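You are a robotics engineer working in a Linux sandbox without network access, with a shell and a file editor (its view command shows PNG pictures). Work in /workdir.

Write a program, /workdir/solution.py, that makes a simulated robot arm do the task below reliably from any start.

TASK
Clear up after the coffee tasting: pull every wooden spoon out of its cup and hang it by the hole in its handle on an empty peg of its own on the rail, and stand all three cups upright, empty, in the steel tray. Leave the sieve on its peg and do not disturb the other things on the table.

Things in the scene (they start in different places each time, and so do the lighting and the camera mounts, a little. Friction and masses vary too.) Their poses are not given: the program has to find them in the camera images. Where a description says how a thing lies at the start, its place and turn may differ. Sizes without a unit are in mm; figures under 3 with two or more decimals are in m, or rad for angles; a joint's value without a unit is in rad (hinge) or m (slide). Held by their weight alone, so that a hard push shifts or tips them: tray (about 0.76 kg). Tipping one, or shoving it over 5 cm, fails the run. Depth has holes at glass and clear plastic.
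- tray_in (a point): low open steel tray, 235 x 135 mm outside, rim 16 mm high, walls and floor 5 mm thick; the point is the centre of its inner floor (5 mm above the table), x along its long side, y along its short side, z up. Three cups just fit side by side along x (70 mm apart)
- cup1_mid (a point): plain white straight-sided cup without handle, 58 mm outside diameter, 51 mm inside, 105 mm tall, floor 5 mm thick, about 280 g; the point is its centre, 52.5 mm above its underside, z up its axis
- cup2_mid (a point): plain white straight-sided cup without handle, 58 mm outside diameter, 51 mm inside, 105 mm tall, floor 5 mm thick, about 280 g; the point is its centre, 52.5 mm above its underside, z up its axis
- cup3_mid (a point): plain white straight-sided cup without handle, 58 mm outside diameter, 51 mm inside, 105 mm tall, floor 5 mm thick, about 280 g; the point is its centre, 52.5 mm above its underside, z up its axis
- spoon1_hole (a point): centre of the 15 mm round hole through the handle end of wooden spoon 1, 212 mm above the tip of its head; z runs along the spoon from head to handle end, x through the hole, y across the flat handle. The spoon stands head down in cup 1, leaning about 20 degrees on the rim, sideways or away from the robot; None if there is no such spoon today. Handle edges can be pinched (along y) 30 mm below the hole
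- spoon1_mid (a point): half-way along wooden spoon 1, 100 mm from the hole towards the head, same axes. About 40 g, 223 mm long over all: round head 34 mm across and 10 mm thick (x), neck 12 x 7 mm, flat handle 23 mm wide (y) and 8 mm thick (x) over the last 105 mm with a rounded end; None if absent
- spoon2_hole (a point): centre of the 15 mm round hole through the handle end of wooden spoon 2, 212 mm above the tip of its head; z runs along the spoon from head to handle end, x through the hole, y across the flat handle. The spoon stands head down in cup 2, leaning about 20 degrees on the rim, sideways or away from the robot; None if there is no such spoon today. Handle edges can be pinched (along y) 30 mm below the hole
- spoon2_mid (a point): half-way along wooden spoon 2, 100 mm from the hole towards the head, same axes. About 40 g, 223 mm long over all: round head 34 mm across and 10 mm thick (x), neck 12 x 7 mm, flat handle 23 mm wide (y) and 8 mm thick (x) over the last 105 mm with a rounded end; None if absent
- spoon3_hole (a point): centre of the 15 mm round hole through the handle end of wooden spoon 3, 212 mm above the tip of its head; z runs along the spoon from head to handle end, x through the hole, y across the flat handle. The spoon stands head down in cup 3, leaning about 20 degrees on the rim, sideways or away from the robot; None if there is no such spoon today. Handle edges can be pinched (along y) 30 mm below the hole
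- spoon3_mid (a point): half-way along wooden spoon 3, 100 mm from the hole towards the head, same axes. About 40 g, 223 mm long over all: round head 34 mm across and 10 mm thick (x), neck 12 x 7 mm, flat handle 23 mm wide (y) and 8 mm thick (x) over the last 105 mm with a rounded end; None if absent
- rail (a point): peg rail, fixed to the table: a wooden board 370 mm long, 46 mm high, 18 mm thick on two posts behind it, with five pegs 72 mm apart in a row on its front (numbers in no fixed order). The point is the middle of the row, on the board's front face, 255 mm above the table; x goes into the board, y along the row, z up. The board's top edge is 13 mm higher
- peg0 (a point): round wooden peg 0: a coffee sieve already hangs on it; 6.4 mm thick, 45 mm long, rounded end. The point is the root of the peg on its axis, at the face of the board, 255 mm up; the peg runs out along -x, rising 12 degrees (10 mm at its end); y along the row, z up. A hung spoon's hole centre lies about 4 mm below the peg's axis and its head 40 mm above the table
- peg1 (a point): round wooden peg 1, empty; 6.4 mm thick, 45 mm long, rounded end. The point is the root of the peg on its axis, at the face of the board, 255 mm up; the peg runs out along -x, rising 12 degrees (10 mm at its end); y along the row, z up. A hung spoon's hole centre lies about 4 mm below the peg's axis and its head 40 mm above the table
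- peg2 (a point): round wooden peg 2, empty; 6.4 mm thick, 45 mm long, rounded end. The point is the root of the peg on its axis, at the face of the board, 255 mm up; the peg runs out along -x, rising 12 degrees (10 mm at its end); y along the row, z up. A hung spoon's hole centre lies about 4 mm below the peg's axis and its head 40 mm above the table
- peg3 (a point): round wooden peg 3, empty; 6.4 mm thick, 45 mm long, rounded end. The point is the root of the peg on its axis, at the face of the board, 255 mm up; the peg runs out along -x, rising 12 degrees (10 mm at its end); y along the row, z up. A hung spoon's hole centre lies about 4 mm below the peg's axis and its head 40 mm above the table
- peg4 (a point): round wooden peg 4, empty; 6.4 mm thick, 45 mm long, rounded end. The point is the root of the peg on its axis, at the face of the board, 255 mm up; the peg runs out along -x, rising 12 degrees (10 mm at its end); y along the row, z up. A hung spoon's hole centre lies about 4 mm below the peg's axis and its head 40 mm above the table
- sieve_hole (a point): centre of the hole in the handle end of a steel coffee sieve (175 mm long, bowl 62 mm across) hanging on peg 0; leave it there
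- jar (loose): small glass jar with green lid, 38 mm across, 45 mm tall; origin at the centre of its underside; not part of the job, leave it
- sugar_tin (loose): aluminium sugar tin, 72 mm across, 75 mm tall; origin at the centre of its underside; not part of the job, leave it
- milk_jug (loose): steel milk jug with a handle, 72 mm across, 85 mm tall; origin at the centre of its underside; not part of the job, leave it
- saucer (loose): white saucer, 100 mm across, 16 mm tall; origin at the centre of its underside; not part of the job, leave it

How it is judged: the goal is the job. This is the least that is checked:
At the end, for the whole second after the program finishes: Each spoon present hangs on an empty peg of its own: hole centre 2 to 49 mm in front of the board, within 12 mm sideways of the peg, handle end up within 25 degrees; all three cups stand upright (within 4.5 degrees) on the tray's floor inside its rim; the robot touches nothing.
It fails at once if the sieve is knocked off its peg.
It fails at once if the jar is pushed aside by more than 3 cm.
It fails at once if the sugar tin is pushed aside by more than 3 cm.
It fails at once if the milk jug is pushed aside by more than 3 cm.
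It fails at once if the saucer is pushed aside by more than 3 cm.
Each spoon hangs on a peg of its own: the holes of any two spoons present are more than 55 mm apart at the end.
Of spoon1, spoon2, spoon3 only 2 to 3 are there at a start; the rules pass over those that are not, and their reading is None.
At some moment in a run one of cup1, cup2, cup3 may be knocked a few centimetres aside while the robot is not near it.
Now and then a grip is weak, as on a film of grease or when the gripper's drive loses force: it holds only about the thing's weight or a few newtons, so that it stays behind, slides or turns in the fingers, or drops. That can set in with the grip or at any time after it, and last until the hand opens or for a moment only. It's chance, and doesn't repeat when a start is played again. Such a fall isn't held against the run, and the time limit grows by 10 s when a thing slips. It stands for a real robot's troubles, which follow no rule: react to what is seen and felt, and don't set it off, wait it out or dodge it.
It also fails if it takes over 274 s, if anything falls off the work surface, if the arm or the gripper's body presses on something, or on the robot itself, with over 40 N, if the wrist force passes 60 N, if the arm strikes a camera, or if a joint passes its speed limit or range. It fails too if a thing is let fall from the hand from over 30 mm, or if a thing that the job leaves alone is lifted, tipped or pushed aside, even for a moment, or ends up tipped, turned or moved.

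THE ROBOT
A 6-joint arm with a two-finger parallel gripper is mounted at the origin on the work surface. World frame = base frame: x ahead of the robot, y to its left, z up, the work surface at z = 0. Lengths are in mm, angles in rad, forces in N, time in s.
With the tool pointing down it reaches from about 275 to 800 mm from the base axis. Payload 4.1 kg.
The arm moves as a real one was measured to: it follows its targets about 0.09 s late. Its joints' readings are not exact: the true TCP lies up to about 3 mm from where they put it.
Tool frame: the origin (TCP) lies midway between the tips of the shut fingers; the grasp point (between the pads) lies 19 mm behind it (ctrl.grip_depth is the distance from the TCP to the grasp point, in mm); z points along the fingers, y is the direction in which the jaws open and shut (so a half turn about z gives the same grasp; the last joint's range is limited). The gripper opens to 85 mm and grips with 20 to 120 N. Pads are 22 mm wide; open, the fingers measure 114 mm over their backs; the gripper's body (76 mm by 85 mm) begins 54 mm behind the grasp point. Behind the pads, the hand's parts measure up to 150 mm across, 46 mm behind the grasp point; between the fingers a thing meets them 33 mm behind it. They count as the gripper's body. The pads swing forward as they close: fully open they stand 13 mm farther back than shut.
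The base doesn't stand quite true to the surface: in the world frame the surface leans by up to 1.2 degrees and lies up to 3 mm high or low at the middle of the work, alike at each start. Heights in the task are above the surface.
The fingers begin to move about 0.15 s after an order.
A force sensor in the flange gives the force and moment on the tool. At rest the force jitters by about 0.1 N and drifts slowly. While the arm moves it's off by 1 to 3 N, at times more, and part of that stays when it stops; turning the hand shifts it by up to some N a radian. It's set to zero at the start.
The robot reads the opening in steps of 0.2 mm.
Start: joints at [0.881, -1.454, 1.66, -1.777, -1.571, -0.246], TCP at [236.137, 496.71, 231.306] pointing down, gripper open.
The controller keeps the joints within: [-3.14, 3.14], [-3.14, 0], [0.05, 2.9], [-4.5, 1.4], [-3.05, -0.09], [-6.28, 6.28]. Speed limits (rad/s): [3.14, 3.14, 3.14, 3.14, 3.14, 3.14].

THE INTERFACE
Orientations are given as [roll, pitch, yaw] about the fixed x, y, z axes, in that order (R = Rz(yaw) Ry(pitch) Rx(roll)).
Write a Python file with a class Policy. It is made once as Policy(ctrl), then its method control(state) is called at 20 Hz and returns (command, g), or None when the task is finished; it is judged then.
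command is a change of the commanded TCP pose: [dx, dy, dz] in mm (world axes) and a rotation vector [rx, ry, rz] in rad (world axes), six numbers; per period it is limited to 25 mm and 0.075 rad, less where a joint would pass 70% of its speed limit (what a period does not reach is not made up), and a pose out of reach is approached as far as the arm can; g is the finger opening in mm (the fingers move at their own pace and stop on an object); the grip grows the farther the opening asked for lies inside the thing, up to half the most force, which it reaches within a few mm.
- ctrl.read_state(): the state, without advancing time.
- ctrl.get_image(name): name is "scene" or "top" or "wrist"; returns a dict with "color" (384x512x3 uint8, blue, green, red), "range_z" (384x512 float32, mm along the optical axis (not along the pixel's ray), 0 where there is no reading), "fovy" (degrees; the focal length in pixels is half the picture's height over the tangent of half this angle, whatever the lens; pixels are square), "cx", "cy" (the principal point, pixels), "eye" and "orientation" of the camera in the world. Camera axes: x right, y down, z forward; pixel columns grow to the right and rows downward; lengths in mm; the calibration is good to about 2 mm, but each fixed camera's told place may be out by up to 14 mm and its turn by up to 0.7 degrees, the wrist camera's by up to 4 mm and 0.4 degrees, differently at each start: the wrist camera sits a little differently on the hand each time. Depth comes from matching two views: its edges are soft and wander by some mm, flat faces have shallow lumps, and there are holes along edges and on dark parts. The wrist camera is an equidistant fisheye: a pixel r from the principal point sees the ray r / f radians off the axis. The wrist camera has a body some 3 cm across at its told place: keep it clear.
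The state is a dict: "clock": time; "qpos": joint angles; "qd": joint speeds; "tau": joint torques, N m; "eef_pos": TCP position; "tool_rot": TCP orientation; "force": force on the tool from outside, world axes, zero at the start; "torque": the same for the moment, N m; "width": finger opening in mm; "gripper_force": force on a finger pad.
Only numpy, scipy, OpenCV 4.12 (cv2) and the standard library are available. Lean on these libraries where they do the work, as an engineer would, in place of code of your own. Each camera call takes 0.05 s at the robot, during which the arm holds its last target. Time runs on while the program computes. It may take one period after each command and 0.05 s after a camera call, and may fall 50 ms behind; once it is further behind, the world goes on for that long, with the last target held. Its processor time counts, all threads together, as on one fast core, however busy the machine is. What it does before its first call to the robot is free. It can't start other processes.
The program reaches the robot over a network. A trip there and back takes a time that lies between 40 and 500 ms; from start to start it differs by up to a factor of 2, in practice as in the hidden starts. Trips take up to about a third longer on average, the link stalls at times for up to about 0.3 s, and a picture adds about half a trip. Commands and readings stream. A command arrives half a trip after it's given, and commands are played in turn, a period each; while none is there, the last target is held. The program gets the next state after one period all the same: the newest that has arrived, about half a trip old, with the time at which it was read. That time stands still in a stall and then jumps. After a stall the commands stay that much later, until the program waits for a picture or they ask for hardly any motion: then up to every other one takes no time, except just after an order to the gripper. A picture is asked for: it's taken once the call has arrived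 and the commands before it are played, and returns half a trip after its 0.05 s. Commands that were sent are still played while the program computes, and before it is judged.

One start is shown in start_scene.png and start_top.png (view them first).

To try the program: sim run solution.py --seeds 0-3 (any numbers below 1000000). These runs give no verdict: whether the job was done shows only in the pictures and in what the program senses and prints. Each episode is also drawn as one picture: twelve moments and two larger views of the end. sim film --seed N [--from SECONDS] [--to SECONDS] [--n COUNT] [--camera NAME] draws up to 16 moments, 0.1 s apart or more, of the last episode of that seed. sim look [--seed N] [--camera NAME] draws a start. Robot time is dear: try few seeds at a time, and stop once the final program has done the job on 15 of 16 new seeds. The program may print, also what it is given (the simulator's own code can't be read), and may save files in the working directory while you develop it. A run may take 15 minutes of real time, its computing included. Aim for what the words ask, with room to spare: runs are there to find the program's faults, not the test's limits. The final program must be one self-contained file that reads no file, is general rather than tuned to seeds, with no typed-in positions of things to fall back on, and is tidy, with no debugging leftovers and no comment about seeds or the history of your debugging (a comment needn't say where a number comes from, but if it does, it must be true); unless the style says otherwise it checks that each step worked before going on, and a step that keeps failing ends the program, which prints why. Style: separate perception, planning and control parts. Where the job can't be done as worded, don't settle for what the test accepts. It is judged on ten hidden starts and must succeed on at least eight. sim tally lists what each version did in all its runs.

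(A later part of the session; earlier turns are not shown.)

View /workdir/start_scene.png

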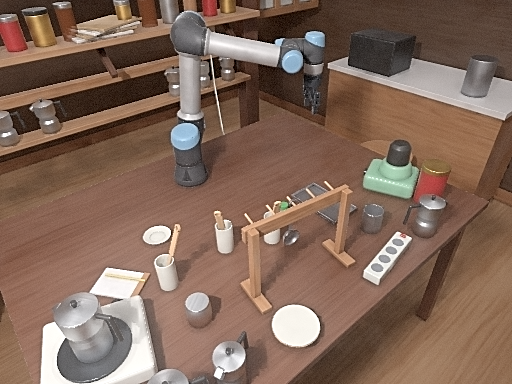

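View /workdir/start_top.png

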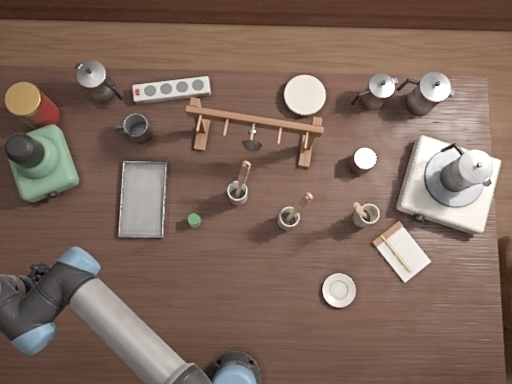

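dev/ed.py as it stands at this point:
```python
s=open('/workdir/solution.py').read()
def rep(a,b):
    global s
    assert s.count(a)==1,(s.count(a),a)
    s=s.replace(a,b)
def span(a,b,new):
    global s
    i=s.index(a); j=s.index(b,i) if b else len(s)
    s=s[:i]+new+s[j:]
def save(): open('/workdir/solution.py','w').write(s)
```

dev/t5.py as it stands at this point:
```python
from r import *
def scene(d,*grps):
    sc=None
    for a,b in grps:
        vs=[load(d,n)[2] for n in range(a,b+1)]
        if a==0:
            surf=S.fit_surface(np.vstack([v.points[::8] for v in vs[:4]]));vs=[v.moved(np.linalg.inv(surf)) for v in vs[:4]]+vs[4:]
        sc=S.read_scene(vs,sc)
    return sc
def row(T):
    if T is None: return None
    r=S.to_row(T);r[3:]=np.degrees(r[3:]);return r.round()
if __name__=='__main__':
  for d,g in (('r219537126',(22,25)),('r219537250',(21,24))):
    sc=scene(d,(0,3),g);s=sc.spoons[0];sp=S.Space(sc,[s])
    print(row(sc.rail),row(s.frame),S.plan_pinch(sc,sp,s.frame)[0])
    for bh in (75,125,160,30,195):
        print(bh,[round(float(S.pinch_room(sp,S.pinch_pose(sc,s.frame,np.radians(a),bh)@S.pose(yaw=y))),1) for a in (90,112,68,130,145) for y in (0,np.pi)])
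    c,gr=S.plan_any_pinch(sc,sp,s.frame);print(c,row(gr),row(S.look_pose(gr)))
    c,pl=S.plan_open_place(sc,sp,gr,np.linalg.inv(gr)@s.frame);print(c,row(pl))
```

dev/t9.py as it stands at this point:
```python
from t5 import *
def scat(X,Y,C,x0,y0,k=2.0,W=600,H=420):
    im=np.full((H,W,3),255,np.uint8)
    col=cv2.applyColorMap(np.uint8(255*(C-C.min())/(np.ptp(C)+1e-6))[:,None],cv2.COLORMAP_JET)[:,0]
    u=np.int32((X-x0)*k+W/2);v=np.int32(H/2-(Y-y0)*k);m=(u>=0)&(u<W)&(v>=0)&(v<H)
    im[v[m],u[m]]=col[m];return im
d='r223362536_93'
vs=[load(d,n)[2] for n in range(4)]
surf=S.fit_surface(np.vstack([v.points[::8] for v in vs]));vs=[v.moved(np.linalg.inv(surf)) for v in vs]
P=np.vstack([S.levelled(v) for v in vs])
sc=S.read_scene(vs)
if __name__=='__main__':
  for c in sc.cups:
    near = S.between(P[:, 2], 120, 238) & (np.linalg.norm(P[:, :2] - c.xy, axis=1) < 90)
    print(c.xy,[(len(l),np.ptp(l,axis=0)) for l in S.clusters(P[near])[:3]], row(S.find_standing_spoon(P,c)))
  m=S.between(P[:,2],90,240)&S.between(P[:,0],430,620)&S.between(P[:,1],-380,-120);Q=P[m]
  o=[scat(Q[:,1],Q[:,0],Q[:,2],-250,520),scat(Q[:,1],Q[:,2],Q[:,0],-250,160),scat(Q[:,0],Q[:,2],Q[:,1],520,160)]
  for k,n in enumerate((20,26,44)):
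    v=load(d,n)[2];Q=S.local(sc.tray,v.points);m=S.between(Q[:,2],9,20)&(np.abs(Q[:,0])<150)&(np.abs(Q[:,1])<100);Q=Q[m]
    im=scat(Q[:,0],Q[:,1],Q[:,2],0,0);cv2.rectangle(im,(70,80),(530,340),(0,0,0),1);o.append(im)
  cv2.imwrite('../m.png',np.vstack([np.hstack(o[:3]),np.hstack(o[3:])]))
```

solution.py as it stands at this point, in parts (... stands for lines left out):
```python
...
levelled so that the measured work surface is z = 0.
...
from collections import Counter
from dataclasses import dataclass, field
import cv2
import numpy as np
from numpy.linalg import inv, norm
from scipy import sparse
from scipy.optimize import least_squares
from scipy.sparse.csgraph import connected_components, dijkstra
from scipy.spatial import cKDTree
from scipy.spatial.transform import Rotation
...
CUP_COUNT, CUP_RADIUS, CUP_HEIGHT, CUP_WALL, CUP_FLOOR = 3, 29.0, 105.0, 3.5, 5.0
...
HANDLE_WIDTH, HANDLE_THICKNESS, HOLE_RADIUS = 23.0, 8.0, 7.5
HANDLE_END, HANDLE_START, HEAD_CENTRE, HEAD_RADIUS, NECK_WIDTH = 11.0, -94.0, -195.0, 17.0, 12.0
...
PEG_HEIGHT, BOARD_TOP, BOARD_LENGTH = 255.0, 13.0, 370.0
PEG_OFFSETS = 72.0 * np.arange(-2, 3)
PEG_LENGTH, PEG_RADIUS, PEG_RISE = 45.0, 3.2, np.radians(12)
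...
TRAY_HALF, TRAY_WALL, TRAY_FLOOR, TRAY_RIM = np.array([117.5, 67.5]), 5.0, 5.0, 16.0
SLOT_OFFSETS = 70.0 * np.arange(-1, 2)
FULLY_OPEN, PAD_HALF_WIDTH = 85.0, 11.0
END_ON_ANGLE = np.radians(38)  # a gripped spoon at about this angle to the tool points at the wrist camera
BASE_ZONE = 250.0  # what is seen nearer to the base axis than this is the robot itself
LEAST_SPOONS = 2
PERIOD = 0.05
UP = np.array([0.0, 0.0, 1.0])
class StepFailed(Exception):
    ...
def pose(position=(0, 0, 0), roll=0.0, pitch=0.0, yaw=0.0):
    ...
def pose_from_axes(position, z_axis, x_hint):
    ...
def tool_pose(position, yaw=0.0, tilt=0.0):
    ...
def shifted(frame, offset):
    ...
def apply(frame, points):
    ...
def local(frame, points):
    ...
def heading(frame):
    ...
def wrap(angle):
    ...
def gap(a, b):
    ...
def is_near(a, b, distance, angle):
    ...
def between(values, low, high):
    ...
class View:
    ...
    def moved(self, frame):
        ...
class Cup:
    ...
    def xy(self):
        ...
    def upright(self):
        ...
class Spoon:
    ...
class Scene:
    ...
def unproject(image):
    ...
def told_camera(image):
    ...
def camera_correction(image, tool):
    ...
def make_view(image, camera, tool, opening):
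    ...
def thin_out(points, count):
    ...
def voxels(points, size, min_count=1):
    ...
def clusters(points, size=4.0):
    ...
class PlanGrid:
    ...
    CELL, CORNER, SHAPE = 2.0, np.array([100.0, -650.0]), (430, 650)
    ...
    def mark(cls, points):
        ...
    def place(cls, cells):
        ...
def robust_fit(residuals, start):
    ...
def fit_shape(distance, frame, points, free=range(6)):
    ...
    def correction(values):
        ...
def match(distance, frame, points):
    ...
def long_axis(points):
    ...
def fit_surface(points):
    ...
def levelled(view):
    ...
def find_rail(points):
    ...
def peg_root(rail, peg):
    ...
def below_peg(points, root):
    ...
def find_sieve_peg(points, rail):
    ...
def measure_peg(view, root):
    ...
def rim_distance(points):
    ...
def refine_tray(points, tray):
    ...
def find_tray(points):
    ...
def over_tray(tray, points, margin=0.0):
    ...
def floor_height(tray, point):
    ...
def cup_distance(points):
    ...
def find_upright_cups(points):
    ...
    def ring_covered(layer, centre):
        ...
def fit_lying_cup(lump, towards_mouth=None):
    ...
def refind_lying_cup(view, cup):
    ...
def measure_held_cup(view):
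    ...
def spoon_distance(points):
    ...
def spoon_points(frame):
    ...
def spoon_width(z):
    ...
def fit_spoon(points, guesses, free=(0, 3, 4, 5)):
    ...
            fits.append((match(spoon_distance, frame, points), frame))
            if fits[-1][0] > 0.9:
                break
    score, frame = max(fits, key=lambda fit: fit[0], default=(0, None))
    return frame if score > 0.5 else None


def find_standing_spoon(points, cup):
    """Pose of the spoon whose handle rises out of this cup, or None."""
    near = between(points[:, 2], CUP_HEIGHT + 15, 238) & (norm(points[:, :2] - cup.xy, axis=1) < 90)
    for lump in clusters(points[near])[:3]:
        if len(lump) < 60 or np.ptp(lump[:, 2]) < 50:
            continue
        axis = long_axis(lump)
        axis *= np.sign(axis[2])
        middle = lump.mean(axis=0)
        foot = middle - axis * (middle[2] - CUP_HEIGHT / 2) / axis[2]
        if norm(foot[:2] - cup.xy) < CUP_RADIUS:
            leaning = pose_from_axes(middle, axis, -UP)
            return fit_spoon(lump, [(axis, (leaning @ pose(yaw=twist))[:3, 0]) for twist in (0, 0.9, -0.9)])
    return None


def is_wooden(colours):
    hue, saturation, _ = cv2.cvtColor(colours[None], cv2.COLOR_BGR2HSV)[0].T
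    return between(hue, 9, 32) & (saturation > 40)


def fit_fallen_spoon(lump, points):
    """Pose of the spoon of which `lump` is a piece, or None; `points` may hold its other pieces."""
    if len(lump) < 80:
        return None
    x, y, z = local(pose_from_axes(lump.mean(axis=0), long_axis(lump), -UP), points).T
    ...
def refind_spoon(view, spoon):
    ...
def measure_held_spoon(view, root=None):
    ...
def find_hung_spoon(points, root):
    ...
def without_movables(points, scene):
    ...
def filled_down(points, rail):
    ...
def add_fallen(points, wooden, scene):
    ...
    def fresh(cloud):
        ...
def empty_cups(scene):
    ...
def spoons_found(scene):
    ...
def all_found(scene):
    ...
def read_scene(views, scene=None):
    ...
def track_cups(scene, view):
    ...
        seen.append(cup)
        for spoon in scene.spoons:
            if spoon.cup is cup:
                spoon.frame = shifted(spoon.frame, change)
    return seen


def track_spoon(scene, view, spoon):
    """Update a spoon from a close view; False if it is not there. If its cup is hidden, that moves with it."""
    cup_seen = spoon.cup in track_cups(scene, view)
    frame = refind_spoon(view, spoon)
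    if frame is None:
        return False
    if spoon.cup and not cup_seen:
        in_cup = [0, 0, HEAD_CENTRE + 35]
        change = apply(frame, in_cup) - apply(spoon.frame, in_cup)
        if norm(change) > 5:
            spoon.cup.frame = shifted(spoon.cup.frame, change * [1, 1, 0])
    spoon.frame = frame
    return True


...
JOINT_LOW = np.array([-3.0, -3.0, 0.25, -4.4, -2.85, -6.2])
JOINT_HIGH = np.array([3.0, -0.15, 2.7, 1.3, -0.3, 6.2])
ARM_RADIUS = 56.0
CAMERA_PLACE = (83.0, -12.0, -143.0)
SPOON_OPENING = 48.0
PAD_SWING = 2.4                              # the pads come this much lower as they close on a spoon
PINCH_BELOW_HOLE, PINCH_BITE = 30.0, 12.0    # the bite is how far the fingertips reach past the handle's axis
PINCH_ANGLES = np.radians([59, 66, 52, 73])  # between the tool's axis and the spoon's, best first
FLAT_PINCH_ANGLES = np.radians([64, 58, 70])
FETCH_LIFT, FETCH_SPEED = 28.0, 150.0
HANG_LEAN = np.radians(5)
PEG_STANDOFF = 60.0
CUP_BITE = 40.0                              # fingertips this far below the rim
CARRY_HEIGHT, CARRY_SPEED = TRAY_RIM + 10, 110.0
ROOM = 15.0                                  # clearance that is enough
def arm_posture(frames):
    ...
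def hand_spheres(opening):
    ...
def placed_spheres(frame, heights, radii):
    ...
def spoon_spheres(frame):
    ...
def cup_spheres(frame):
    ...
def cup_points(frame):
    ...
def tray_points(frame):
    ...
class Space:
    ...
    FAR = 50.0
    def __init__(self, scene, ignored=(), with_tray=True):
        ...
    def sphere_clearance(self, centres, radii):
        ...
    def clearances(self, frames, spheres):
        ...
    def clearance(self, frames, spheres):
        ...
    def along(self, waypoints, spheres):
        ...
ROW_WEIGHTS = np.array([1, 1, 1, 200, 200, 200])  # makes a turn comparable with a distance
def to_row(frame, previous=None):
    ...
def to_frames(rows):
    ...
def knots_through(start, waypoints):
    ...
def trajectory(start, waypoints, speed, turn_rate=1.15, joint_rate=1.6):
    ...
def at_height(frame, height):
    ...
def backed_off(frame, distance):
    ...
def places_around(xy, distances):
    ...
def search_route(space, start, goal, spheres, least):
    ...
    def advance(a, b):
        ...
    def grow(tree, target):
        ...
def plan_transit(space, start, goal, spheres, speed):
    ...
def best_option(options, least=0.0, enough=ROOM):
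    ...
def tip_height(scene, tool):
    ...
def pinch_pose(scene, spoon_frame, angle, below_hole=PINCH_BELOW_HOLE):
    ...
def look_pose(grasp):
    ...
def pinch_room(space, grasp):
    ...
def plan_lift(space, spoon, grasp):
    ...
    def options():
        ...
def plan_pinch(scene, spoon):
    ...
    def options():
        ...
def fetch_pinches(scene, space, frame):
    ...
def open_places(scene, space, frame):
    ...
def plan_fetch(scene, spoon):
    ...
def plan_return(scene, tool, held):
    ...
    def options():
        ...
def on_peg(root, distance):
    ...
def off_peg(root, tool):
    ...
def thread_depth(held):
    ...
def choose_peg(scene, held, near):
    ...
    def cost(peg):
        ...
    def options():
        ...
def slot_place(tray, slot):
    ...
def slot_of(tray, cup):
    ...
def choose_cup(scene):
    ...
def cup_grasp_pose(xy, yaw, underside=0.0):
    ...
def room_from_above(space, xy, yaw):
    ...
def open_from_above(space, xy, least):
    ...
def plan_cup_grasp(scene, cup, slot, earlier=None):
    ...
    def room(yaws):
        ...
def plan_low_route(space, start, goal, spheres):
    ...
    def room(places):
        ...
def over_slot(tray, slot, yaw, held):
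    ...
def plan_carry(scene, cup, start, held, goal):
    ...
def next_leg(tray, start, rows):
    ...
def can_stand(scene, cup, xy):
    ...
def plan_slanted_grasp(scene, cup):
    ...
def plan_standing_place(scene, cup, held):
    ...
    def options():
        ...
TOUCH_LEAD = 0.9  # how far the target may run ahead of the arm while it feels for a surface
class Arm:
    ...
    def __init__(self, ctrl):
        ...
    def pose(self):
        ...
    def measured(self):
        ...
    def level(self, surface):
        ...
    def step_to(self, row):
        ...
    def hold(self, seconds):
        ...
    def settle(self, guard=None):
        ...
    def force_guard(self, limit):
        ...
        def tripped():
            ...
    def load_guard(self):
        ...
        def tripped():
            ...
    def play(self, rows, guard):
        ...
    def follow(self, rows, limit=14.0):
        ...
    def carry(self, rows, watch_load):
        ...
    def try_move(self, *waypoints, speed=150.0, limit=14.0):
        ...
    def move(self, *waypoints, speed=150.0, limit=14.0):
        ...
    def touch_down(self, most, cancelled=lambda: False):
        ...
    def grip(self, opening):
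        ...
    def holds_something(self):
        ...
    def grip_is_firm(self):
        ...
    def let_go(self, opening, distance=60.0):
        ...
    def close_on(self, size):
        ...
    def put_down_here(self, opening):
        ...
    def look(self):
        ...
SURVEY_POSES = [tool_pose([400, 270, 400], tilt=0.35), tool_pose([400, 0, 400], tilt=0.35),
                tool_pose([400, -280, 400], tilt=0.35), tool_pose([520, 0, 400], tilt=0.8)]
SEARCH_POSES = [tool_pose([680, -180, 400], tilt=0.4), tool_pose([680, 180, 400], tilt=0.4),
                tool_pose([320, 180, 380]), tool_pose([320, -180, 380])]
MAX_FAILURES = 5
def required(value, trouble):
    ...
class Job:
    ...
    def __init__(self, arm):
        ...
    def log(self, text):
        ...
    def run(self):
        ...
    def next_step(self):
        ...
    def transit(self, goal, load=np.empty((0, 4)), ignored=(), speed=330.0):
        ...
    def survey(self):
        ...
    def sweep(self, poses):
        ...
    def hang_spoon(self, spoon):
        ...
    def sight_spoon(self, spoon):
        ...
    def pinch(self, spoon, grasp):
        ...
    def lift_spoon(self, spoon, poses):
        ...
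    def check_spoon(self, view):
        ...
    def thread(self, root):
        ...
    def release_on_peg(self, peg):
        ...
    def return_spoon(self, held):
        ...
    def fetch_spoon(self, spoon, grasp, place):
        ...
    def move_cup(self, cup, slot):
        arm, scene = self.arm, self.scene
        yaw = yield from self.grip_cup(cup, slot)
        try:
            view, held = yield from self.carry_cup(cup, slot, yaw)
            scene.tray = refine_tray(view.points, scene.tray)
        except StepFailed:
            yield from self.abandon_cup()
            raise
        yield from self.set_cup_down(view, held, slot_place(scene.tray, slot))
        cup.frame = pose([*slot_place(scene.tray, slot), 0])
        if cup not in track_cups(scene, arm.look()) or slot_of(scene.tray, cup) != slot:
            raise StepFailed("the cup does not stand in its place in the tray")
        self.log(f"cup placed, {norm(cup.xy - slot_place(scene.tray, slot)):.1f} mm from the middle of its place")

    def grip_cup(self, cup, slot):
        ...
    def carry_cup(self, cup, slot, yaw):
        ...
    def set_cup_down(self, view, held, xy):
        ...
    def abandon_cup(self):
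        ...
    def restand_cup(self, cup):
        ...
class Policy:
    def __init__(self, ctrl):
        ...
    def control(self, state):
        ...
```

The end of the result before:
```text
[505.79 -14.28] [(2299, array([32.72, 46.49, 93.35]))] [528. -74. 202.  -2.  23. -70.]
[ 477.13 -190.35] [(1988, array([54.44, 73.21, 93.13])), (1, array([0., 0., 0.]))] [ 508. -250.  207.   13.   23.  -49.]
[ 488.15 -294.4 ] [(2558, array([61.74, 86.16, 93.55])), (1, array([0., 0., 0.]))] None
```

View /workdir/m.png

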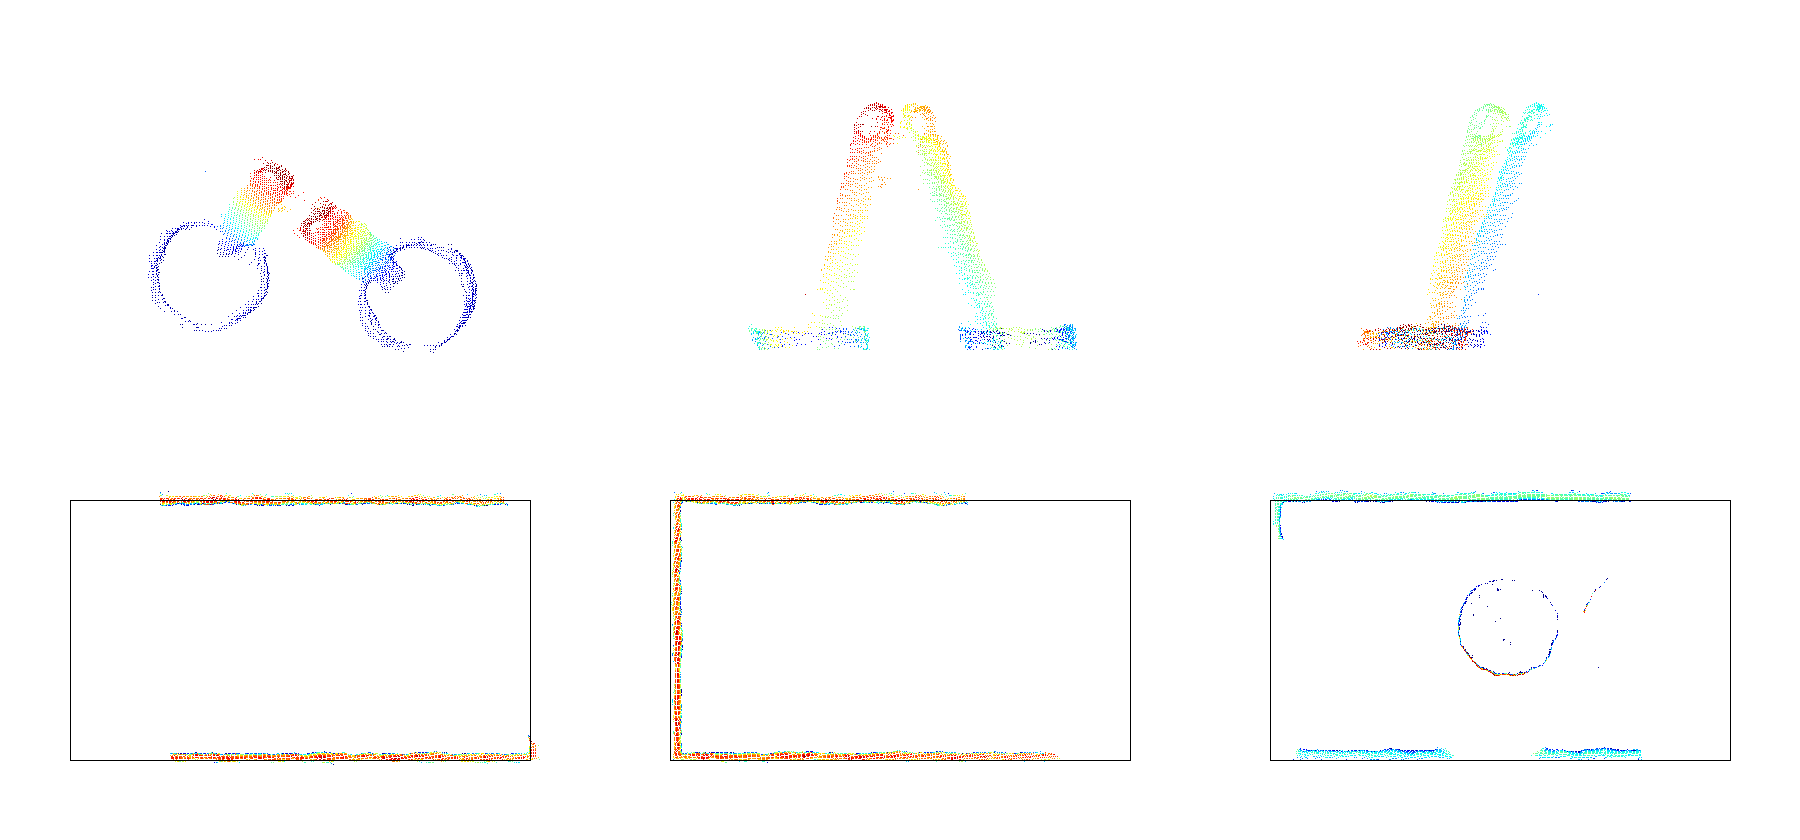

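```bash
cd /workdir/dev && cp ../solution.py old_solution.py && cat > e_b.py <<'EOF'
from ed import *
span('def find_standing_spoon(','def is_wooden(','''def find_standing_spoon(points, cup):
    """Pose of the spoon whose handle rises out of this cup, or None. The handle is followed
    upwards from its lower part, as its end may touch another spoon."""
    near = points[between(points[:, 2], CUP_HEIGHT + 15, 238) & (norm(points[:, :2] - cup.xy, axis=1) < 90)]
    for top in (CUP_HEIGHT + 70, np.inf):
        for handle in clusters(near[near[:, 2] < top])[:3]:
            if len(handle) < 40 or np.ptp(handle[:, 2]) < 40:
                continue
            for _ in range(2):
                axis, middle = long_axis(handle), voxels(handle, 2.0).mean(axis=0)
                axis *= np.sign(axis[2])
                beside = norm(np.cross(near - middle, axis), axis=1)
                handle = near[beside < max(HANDLE_WIDTH / 2 + 5, np.sort(beside)[39])]
            foot = middle - axis * (middle[2] - CUP_HEIGHT / 2) / axis[2]
            if norm(foot[:2] - cup.xy) < CUP_RADIUS and np.ptp(handle[:, 2]) > 50:
                leaning = pose_from_axes(middle, axis, -UP)
                return fit_spoon(handle, [(axis, (leaning @ pose(yaw=twist))[:3, 0]) for twist in (0, 0.9, -0.9)])
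    return None


''')
rep('''def track_spoon(scene, view, spoon):''','''def track_tray(scene, view):
    """Update the tray from a close view; the cups in it keep their places in it."""
    before, scene.tray = scene.tray, refine_tray(view.points, scene.tray)
    for cup in scene.cups:
        if over_tray(before, cup.frame[:3, 3]):
            cup.frame = scene.tray @ inv(before) @ cup.frame


def track_spoon(scene, view, spoon):''')
rep("            scene.tray = refine_tray(view.points, scene.tray)\n        except","            track_tray(scene, view)\n        except")
save()
EOF
python3 e_b.py && cat > t10.py <<'EOF'
from t5 import *
import old_solution as O, os, glob
from multiprocessing import Pool
def one(d):
    out=[]
    try:
        N=len(glob.glob('../data/%s/*.pkl'%d))
        vs=[load(d,n)[2] for n in range(4)]
        surf=S.fit_surface(np.vstack([v.points[::8] for v in vs]));vs=[v.moved(np.linalg.inv(surf)) for v in vs]
        P=np.vstack([S.levelled(v) for v in vs]);P=P[P[:,2]>2.5]
        cups=S.find_upright_cups(P)
    except Exception as e: return [(d,'skip',str(e))]
    for n in [-1]+list(range(4,min(N,45))):
        Q=P if n<0 else load(d,n)[2].points
        for k,c in enumerate(cups):
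            a,b=O.find_standing_spoon(Q,c),S.find_standing_spoon(Q,c)
            if a is None and b is None: continue
            g=None if a is None or b is None else S.gap(a,b)
            out.append((d,n,k,row(a),row(b),g))
    return out
with Pool(4) as p: R=sum(p.map(one,sorted(os.listdir('../data'))),[])
ok=0
for r in R:
    if r[1]=='skip': print(r)
    elif r[5] is None or r[5][0]>2 or r[5][1]>.1: print(r)
    else: ok+=1
print(ok)
EOF
time python3 t10.py
```

```text
('d0_1799217327615.pkl', 'skip', "[Errno 20] Not a directory: '../data/d0_1799217327615.pkl/000.pkl'")
('d0_1799217329420.pkl', 'skip', "[Errno 20] Not a directory: '../data/d0_1799217329420.pkl/000.pkl'")
('d1_15813.pkl', 'skip', "[Errno 20] Not a directory: '../data/d1_15813.pkl/000.pkl'")
('d1_15909.pkl', 'skip', "[Errno 20] Not a directory: '../data/d1_15909.pkl/000.pkl'")
('d1_16219.pkl', 'skip', "[Errno 20] Not a directory: '../data/d1_16219.pkl/000.pkl'")
('r218121562', 'skip', 'the work surface is not in view')
('r218929619', 5, 2, None, array([ 502., -220.,  202.,    5.,   22.,  -31.]), None)
('r218930035', 4, 1, array([ 554., -192.,  200.,  -15.,   20.,  -62.]), array([ 550., -195.,  201.,  -11.,   21.,  -59.]), (np.float64(5.545218251925896), 0.08030281742164858))
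('r218930035', 9, 2, array([ 431., -321.,  171.,   -3.,   23.,  -68.]), array([ 433., -320.,  171.,   -4.,   22.,  -69.]), (np.float64(2.369902628203018), 0.026082530522990532))
('r219537126', 10, 2, array([ 442., -229.,  202.,   10.,   22.,   47.]), array([ 440., -232.,  203.,  -15.,   21.,   19.]), (np.float64(3.6599445791824556), 0.5127728753098324))
('r219537250', 11, 1, array([ 453., -123.,  204.,   -2.,   22.,   85.]), array([ 456., -123.,  204.,    1.,   22.,   84.]), (np.float64(2.312563563533982), 0.0637109422967768))
('r219537397', 13, 2, array([452.,  26., 187.,   2.,  21.,  99.]), array([451.,  31., 199.,  -2.,  22., 101.]), (np.float64(12.955232549063552), 0.09019717760817533))
('r220091536', 10, 2, array([ 436., -225.,  201.,    2.,   20.,   73.]), array([ 441., -224.,  199.,  -34.,   -2.,  -41.]), (np.float64(5.173179415029186), 1.9669729214854026))
('r221975840', 11, 2, array([ 570., -299.,  205.,   -4.,   16.,   -2.]), array([ 569., -303.,  204.,    6.,   16.,   -8.]), (np.float64(4.506375860873839), 0.23892112674705926))
('r223362536_93', -1, 1, array([ 508., -250.,  207.,   13.,   23.,  -49.]), array([ 515., -241.,  202.,    2.,   23.,  -49.]), (np.float64(12.352968112664662), 0.19428188396167118))
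('r223362536_93', -1, 2, None, array([ 535., -261.,  203.,   -1.,   22.,   38.]), None)
195

real	1m46.183s
user	6m37.932s
sys	0m1.634s
```

```bash
cd /workdir/dev && cat > t11.py <<'EOF'
from t5 import *
import old_solution as O
o=[]
for d,n,k in (('r218930035',4,1),('r219537126',10,2),('r220091536',10,2),('r221975840',11,2),('r219537397',13,2),('r223362536_93',10,1)):
    vs=[load(d,m)[2] for m in range(4)]
    surf=S.fit_surface(np.vstack([v.points[::8] for v in vs]));vs=[v.moved(np.linalg.inv(surf)) for v in vs]
    P=np.vstack([S.levelled(v) for v in vs]);P=P[P[:,2]>2.5]
    c=S.find_upright_cups(P)[k]
    im,tt,v,t=load(d,n);img=im['color'].copy()
    for M,col in ((O,(0,0,255)),(S,(0,255,0))):
        f=M.find_standing_spoon(v.points,c)
        if f is not None: draw(img,proj(im,tt,S.apply(f,outline())),1,col)
    o.append(img)
cv2.imwrite('../m.png',tile(o,3))
EOF
python3 t11.py
```

View /workdir/m.png

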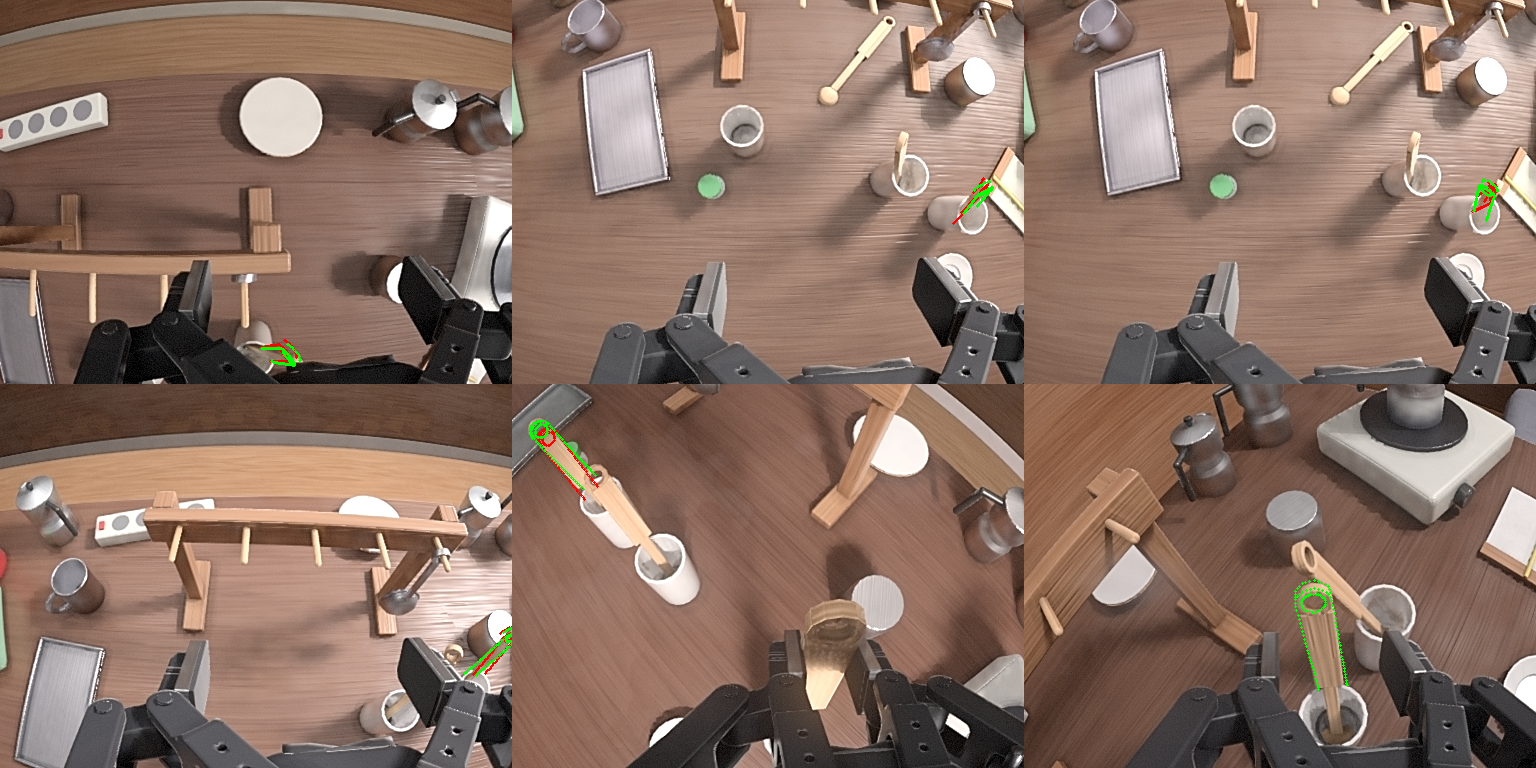

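```bash
cd /workdir/dev && cat > e_c.py <<'EOF'
from ed import *
span('def find_standing_spoon(','def is_wooden(','''def find_standing_spoon(points, cup):
    """Pose of the spoon whose handle rises out of this cup, or None. If its lower part is in view,
    the handle is followed upwards from there, as its end may touch another spoon."""
    near = points[between(points[:, 2], CUP_HEIGHT + 15, 238) & (norm(points[:, :2] - cup.xy, axis=1) < 90)]
    for split in (CUP_HEIGHT + 70, np.inf):
        lower, upper = near[near[:, 2] < split], near[near[:, 2] >= split]
        for stem in clusters(lower)[:3]:
            if len(stem) < 40 or np.ptp(stem[:, 2]) < 40:
                continue
            handle = stem
            for _ in range(2):
                axis, middle = long_axis(handle), voxels(handle, 2.0).mean(axis=0)
                axis *= np.sign(axis[2])
                in_line = norm(np.cross(upper - middle, axis), axis=1) < HANDLE_WIDTH / 2 + 5
                handle = np.vstack([stem, upper[in_line]])
            foot = middle - axis * (middle[2] - CUP_HEIGHT / 2) / axis[2]
            if norm(foot[:2] - cup.xy) < CUP_RADIUS and np.ptp(handle[:, 2]) > 50:
                leaning = pose_from_axes(middle, axis, -UP)
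                return fit_spoon(handle, [(axis, (leaning @ pose(yaw=twist))[:3, 0]) for twist in (0, 0.9, -0.9)])
    return None


''')
save()
EOF
python3 e_c.py && python3 t10.py | grep -v skip; cat > t12.py <<'EOF'
from t9 import *
for s in sc.spoons:
    r,g=S.plan_pinch(sc,s);print(row(s.frame),r,row(g))
sc.spoons=sc.spoons[1:]
for s in sc.spoons:
    r,g=S.plan_pinch(sc,s);print(row(s.frame),r,row(g))
EOF
python3 t12.py; cat t8.py
```

```text
('r218929619', 5, 2, None, array([ 506., -216.,  201.,   -4.,   21.,  -43.]), None)
('r218930035', 4, 1, array([ 554., -192.,  200.,  -15.,   20.,  -62.]), array([ 550., -195.,  201.,  -11.,   21.,  -59.]), (np.float64(5.545218343766616), 0.08030282175048509))
('r218930035', 12, 1, array([ 549., -194.,  201.,  -11.,   21.,  -61.]), array([ 544., -197.,  202.,   -3.,   20.,  -66.]), (np.float64(6.358916514643962), 0.20685121174186685))
('r218930035', 20, 1, array([ 556., -192.,  198.,  -20.,   20.,  -71.]), array([ 543., -197.,  202.,   -3.,   20.,  -74.]), (np.float64(13.966119624056601), 0.32061920580909864))
('r219537397', 13, 2, array([452.,  26., 187.,   2.,  21.,  99.]), array([451.,  31., 199.,  -2.,  22., 101.]), (np.float64(12.955232571225645), 0.09019716550420304))
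('r220091536', 10, 0, array([ 488., -121.,  204.,   -6.,   20.,   26.]), array([ 491., -115.,  200.,  -21.,   -2.,  -39.]), (np.float64(7.029547933614742), 1.1775932709385424))
('r220091536', 10, 2, array([ 436., -225.,  201.,    2.,   20.,   73.]), array([ 441., -229.,  202.,   10.,   22.,   48.]), (np.float64(6.506801627349205), 0.49787970613640004))
('r220847105', 19, 1, array([ 456., -123.,  204.,    1.,   22.,   84.]), array([ 453., -123.,  204.,   -3.,   22.,   84.]), (np.float64(3.202298288721698), 0.07167025442979598))
('r220847317', -1, 2, array([556., -21., 203.,  -0.,  22.,  29.]), array([554., -18., 203.,  -5.,  22.,  30.]), (np.float64(2.8694636204355946), 0.09366256584103179))
('r221313893', -1, 2, array([556., -21., 203.,  -0.,  22.,  29.]), array([554., -18., 203.,  -5.,  22.,  30.]), (np.float64(2.8694636204355946), 0.09366256584103179))
('r222256222_20', 5, 2, None, array([ 409., -301.,  160.,  -45.,   22.,   71.]), None)
('r222256224_f9', 4, 2, array([ 546., -210.,  192.,   -9.,   21.,    6.]), array([ 542., -209.,  192.,   -4.,   15.,  -22.]), (np.float64(3.3540152352897223), 0.5336989440409207))
('r223362536_93', -1, 1, array([ 508., -250.,  207.,   13.,   23.,  -49.]), array([ 515., -241.,  202.,    2.,   23.,  -49.]), (np.float64(12.20675119512556), 0.1880176703643618))
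('r223362536_93', -1, 2, None, array([ 535., -261.,  203.,   -1.,   22.,   38.]), None)
192
[528. -74. 202.  -1.  23. -70.] 34.08231406943924 [525. -70. 165. 179. -36. -69.]
[ 515. -241.  202.    2.   23.  -49.] 9.628308082829918 [ 514. -238.  167. -177.  -50.  -51.]
[ 535. -261.  203.   -1.   22.   38.] 0.0 None
[ 515. -241.  202.    2.   23.  -49.] 9.628308082829918 [ 514. -238.  167. -177.  -50.  -51.]
[ 535. -261.  203.   -1.   22.   38.] 0.0 None
from t5 import *
import os,copy
from multiprocessing import Pool
ds=['r218929618','r218929619','r218929746','r218930035','r219537126','r219537186','r219537250','r219537397','r220847099','r220847317','r221314136','r221313972']
def f(d):
    sc0=scene(d,(0,3));out=[];n=0
    for i in range(3):
        for a in range(0,360,45):
            sc=copy.deepcopy(sc0);c=sc.cups[i];v=np.array([50*np.cos(np.radians(a)),50*np.sin(np.radians(a)),0])
            c.frame=S.shifted(c.frame,v)
            for s in sc.spoons:
                if s.cup is c: s.frame=S.shifted(s.frame,v)
            if S.Space(sc,[c]+sc.spoons).sphere_clearance(np.array([[*c.xy,20],[*c.xy,70]]),29.)<2: continue
            n+=1;j=S.Job(None);j.scene=sc;seq=[]
            for _ in range(10):
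                st=j.next_step()
                if st is None: break
                name=st[0].__name__
                if name=='hang_spoon':
                    s=st[1];r,g=S.plan_pinch(sc,s)
                    if g is None: seq.append('NOPINCH');break
                    sc.spoons.remove(s);h=np.linalg.inv(g)@s.frame;p=S.choose_peg(sc,h,s.cup.xy)
                    if p is None: seq.append('NOPEG');break
                    sph=np.vstack([S.hand_spheres(23),S.spoon_spheres(h)]);l=S.plan_lift(S.Space(sc),s,g)[1]
                    if S.plan_transit(S.Space(sc),S.to_row(l[-1]),S.on_peg(S.peg_root(sc.rail,p),60)@np.linalg.inv(h),sph,250) is None: seq.append('NOWAY');break
                    sc.hung[p]=S.peg_root(sc.rail,p)@S.pose([-25,0,0]);seq.append('s%d'%r if r<10 else 's')
                elif name=='move_cup':
                    cu,sl=st[1:];y=S.plan_cup_grasp(sc,cu,sl)
                    if y is None: seq.append('NOCUP');break
                    h=S.pose([0,0,65],np.pi);rows=S.plan_carry(sc,cu,S.to_row(S.cup_grasp_pose(cu.xy,y[0],26)),h,S.over_slot(sc.tray,sl,y[1],h))
                    if rows is None: seq.append('NOCARRY');break
                    seq.append('c' if rows[:,2].max()<100 else 'cHIGH');cu.frame=S.pose([*S.slot_place(sc.tray,sl),0])
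                else:
                    cu=st[1];g=S.plan_slanted_grasp(sc,cu)
                    if g is None: seq.append('NOSLANT');break
                    h=np.linalg.inv(g)@cu.frame;p=S.plan_standing_place(sc,cu,h)
                    if p is None: seq.append('NOPLACE');break
                    for s in sc.spoons:
                        if s.cup is cu: s.frame=p@np.linalg.inv(g)@s.frame
                    cu.frame=S.pose([*(p@h)[:2,3],0]);seq.append('R')
            if any(len(x)>1 or x=='R' for x in seq): out.append((i,a,int(-S.local(sc.rail,sc0.cups[i].frame[:3,3]+v)[0]),' '.join(seq)))
    return d,n,out
for d,n,out in Pool(4).imap(f,ds):
    print(d,n)
    for o in out: print('    ',o)
```

```bash
cd /workdir && python3 - <<'EOF'
import cv2,numpy as np
cv2.imwrite('m.png',np.vstack([cv2.imread('pics/film_40_%d.png'%s)[675:] for s in (104,105,107)]))
EOF
awk 'length>120' solution.py; md5sum solution.py; sim run solution.py --seeds 106
```

View /workdir/m.png

```text
a49c8434815750b445832623b91c46b4  solution.py
seed 106: ran (115.5 s, 1.95 s of it while the program computed)
  peaks (forces smoothed over 0.04 s; joint_speed as a share of its limit): {'wrist_N': 9.71, 'joint_speed': 0.52}
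  printed:
       7.8 s  survey: 0 of 3 cups in the tray, 0 of 3 spoons hung, 0 things fallen
      21.6 s  spoon hung, 25 mm in front of the board
      35.0 s  spoon hung, 25 mm in front of the board
      48.3 s  spoon hung, 26 mm in front of the board
      67.4 s  cup placed, 2.0 mm from the middle of its place
      85.7 s  cup placed, 1.8 mm from the middle of its place
     107.0 s  cup placed, 1.4 mm from the middle of its place
     113.8 s  survey: 3 of 3 cups in the tray, 3 of 3 spoons hung, 0 things fallen
     113.8 s  done: the spoons hang on the rail and the cups stand in the tray
seed 106 drawn, picture: /workdir/pics/film_42_106.png
1 run
```

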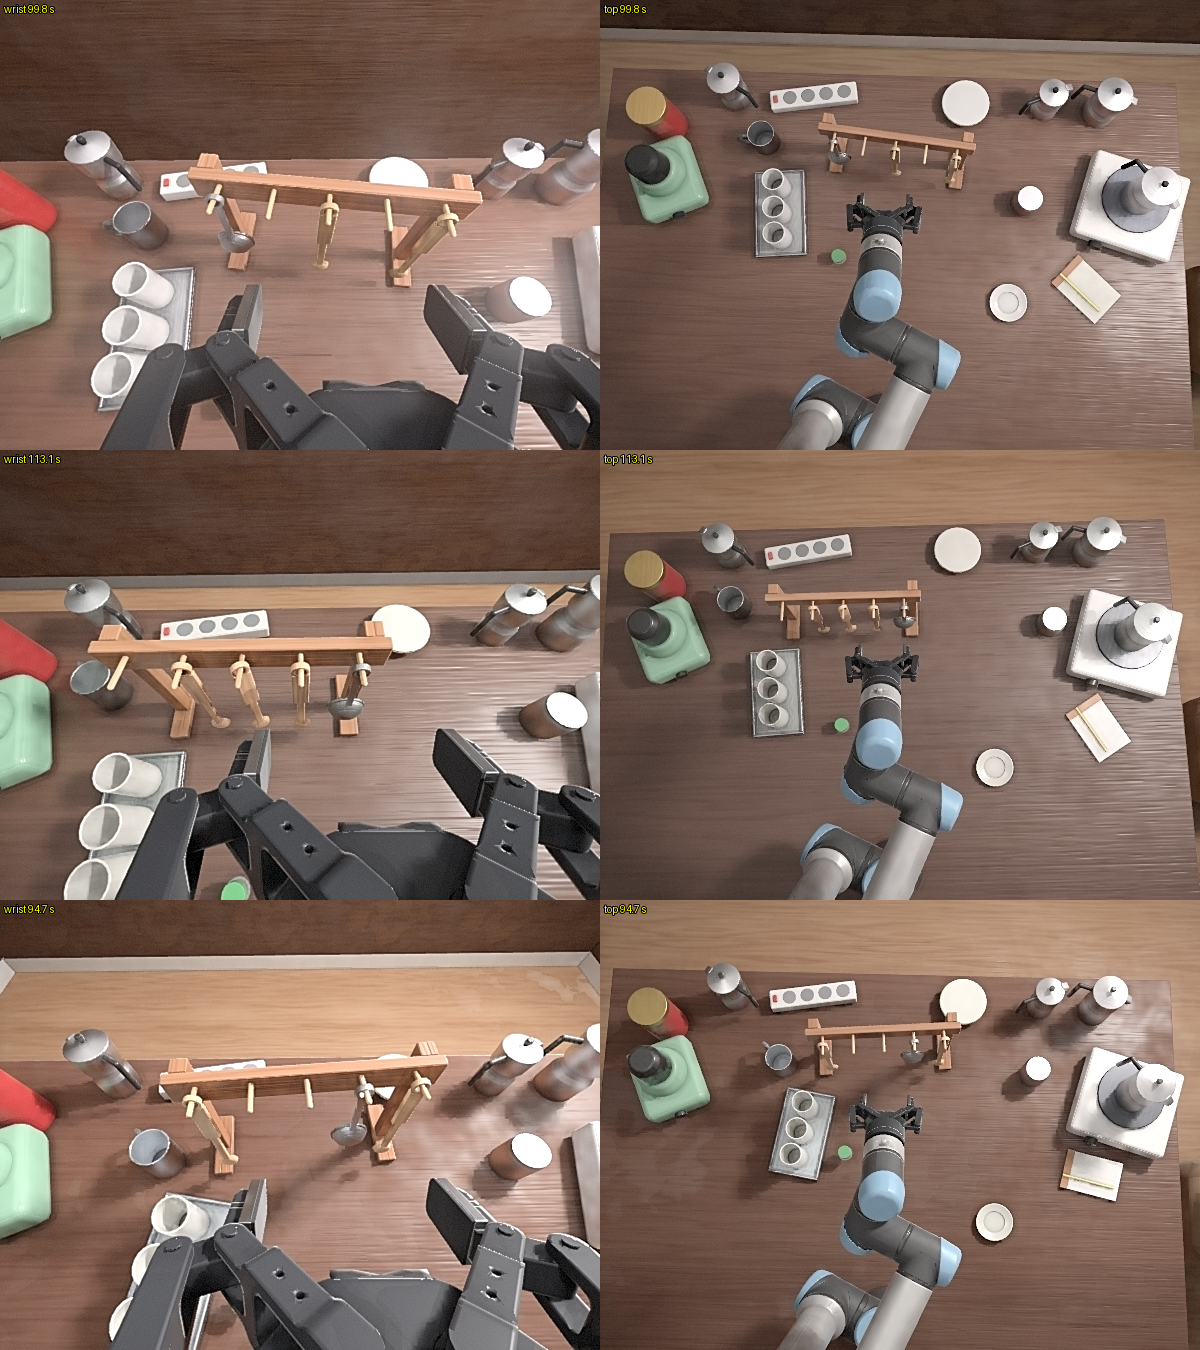

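```bash
cd /workdir && sim run solution.py --seeds 200-203
```

```text
seed 200: ran (102.66 s, 1.68 s of it while the program computed)
  peaks (forces smoothed over 0.04 s; joint_speed as a share of its limit): {'wrist_N': 9.2, 'joint_speed': 0.52}
  printed:
       7.6 s  survey: 0 of 3 cups in the tray, 0 of 2 spoons hung, 0 things fallen
      21.4 s  spoon hung, 25 mm in front of the board
      35.7 s  spoon hung, 25 mm in front of the board
      54.3 s  cup placed, 1.9 mm from the middle of its place
      74.5 s  cup placed, 1.3 mm from the middle of its place
      94.0 s  cup placed, 1.6 mm from the middle of its place
     101.0 s  survey: 3 of 3 cups in the tray, 2 of 2 spoons hung, 0 things fallen
     101.0 s  done: the spoons hang on the rail and the cups stand in the tray
seed 201: ran (107.38 s, 1.29 s of it while the program computed)
  peaks (forces smoothed over 0.04 s; joint_speed as a share of its limit): {'wrist_N': 11.01, 'joint_speed': 0.52}
  printed:
       7.7 s  survey: 0 of 3 cups in the tray, 0 of 3 spoons hung, 0 things fallen
      19.2 s  spoon hung, 24 mm in front of the board
      32.0 s  spoon hung, 26 mm in front of the board
      45.5 s  spoon hung, 26 mm in front of the board
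      60.1 s  cup placed, 1.5 mm from the middle of its place
      77.6 s  cup placed, 0.7 mm from the middle of its place
      98.7 s  cup placed, 0.8 mm from the middle of its place
     105.7 s  survey: 3 of 3 cups in the tray, 3 of 3 spoons hung, 0 things fallen
     105.7 s  done: the spoons hang on the rail and the cups stand in the tray
seed 202: ran (101.62 s, 1.71 s of it while the program computed)
  peaks (forces smoothed over 0.04 s; joint_speed as a share of its limit): {'wrist_N': 8.79, 'joint_speed': 0.51}
  printed:
       7.9 s  survey: 0 of 3 cups in the tray, 0 of 2 spoons hung, 0 things fallen
      20.9 s  spoon hung, 24 mm in front of the board
      34.5 s  spoon hung, 25 mm in front of the board
      52.5 s  cup placed, 1.4 mm from the middle of its place
      72.5 s  cup placed, 1.3 mm from the middle of its place
      92.9 s  cup placed, 1.0 mm from the middle of its place
     100.0 s  survey: 3 of 3 cups in the tray, 2 of 2 spoons hung, 0 things fallen
     100.0 s  done: the spoons hang on the rail and the cups stand in the tray
seed 203: ran (121.74 s, 1.76 s of it while the program computed)
  peaks (forces smoothed over 0.04 s; joint_speed as a share of its limit): {'wrist_N': 8.9, 'joint_speed': 0.52}
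  printed:
       7.6 s  survey: 0 of 3 cups in the tray, 0 of 2 spoons hung, 0 things fallen
      20.6 s  spoon hung, 11 mm in front of the board
      33.8 s  hang spoon failed: the grip on the spoon is weak
      42.0 s  survey: 0 of 3 cups in the tray, 1 of 2 spoons hung, 0 things fallen
      56.0 s  spoon hung, 13 mm in front of the board
      73.4 s  cup placed, 1.1 mm from the middle of its place
      92.6 s  cup placed, 1.3 mm from the middle of its place
     113.1 s  cup placed, 1.0 mm from the middle of its place
     120.1 s  survey: 3 of 3 cups in the tray, 2 of 2 spoons hung, 0 things fallen
     120.1 s  done: the spoons hang on the rail and the cups stand in the tray
seed 200 drawn, picture: /workdir/pics/film_46_200.png
seed 201 drawn, picture: /workdir/pics/film_46_201.png
seed 202 drawn, picture: /workdir/pics/film_46_202.png
seed 203 drawn, picture: /workdir/pics/film_46_203.png
4 run
```

```bash
cd /workdir && cat > dev/ends.py <<'EOF'
import cv2,numpy as np,sys,glob,os
o=[cv2.imread(max(glob.glob('/workdir/pics/film_*_%s.png'%s),key=os.path.getmtime))[675:] for s in sys.argv[1:]]
cv2.imwrite('/workdir/m.png',np.vstack(o))
EOF
python3 dev/ends.py 200 201 202 203
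```

View /workdir/m.png

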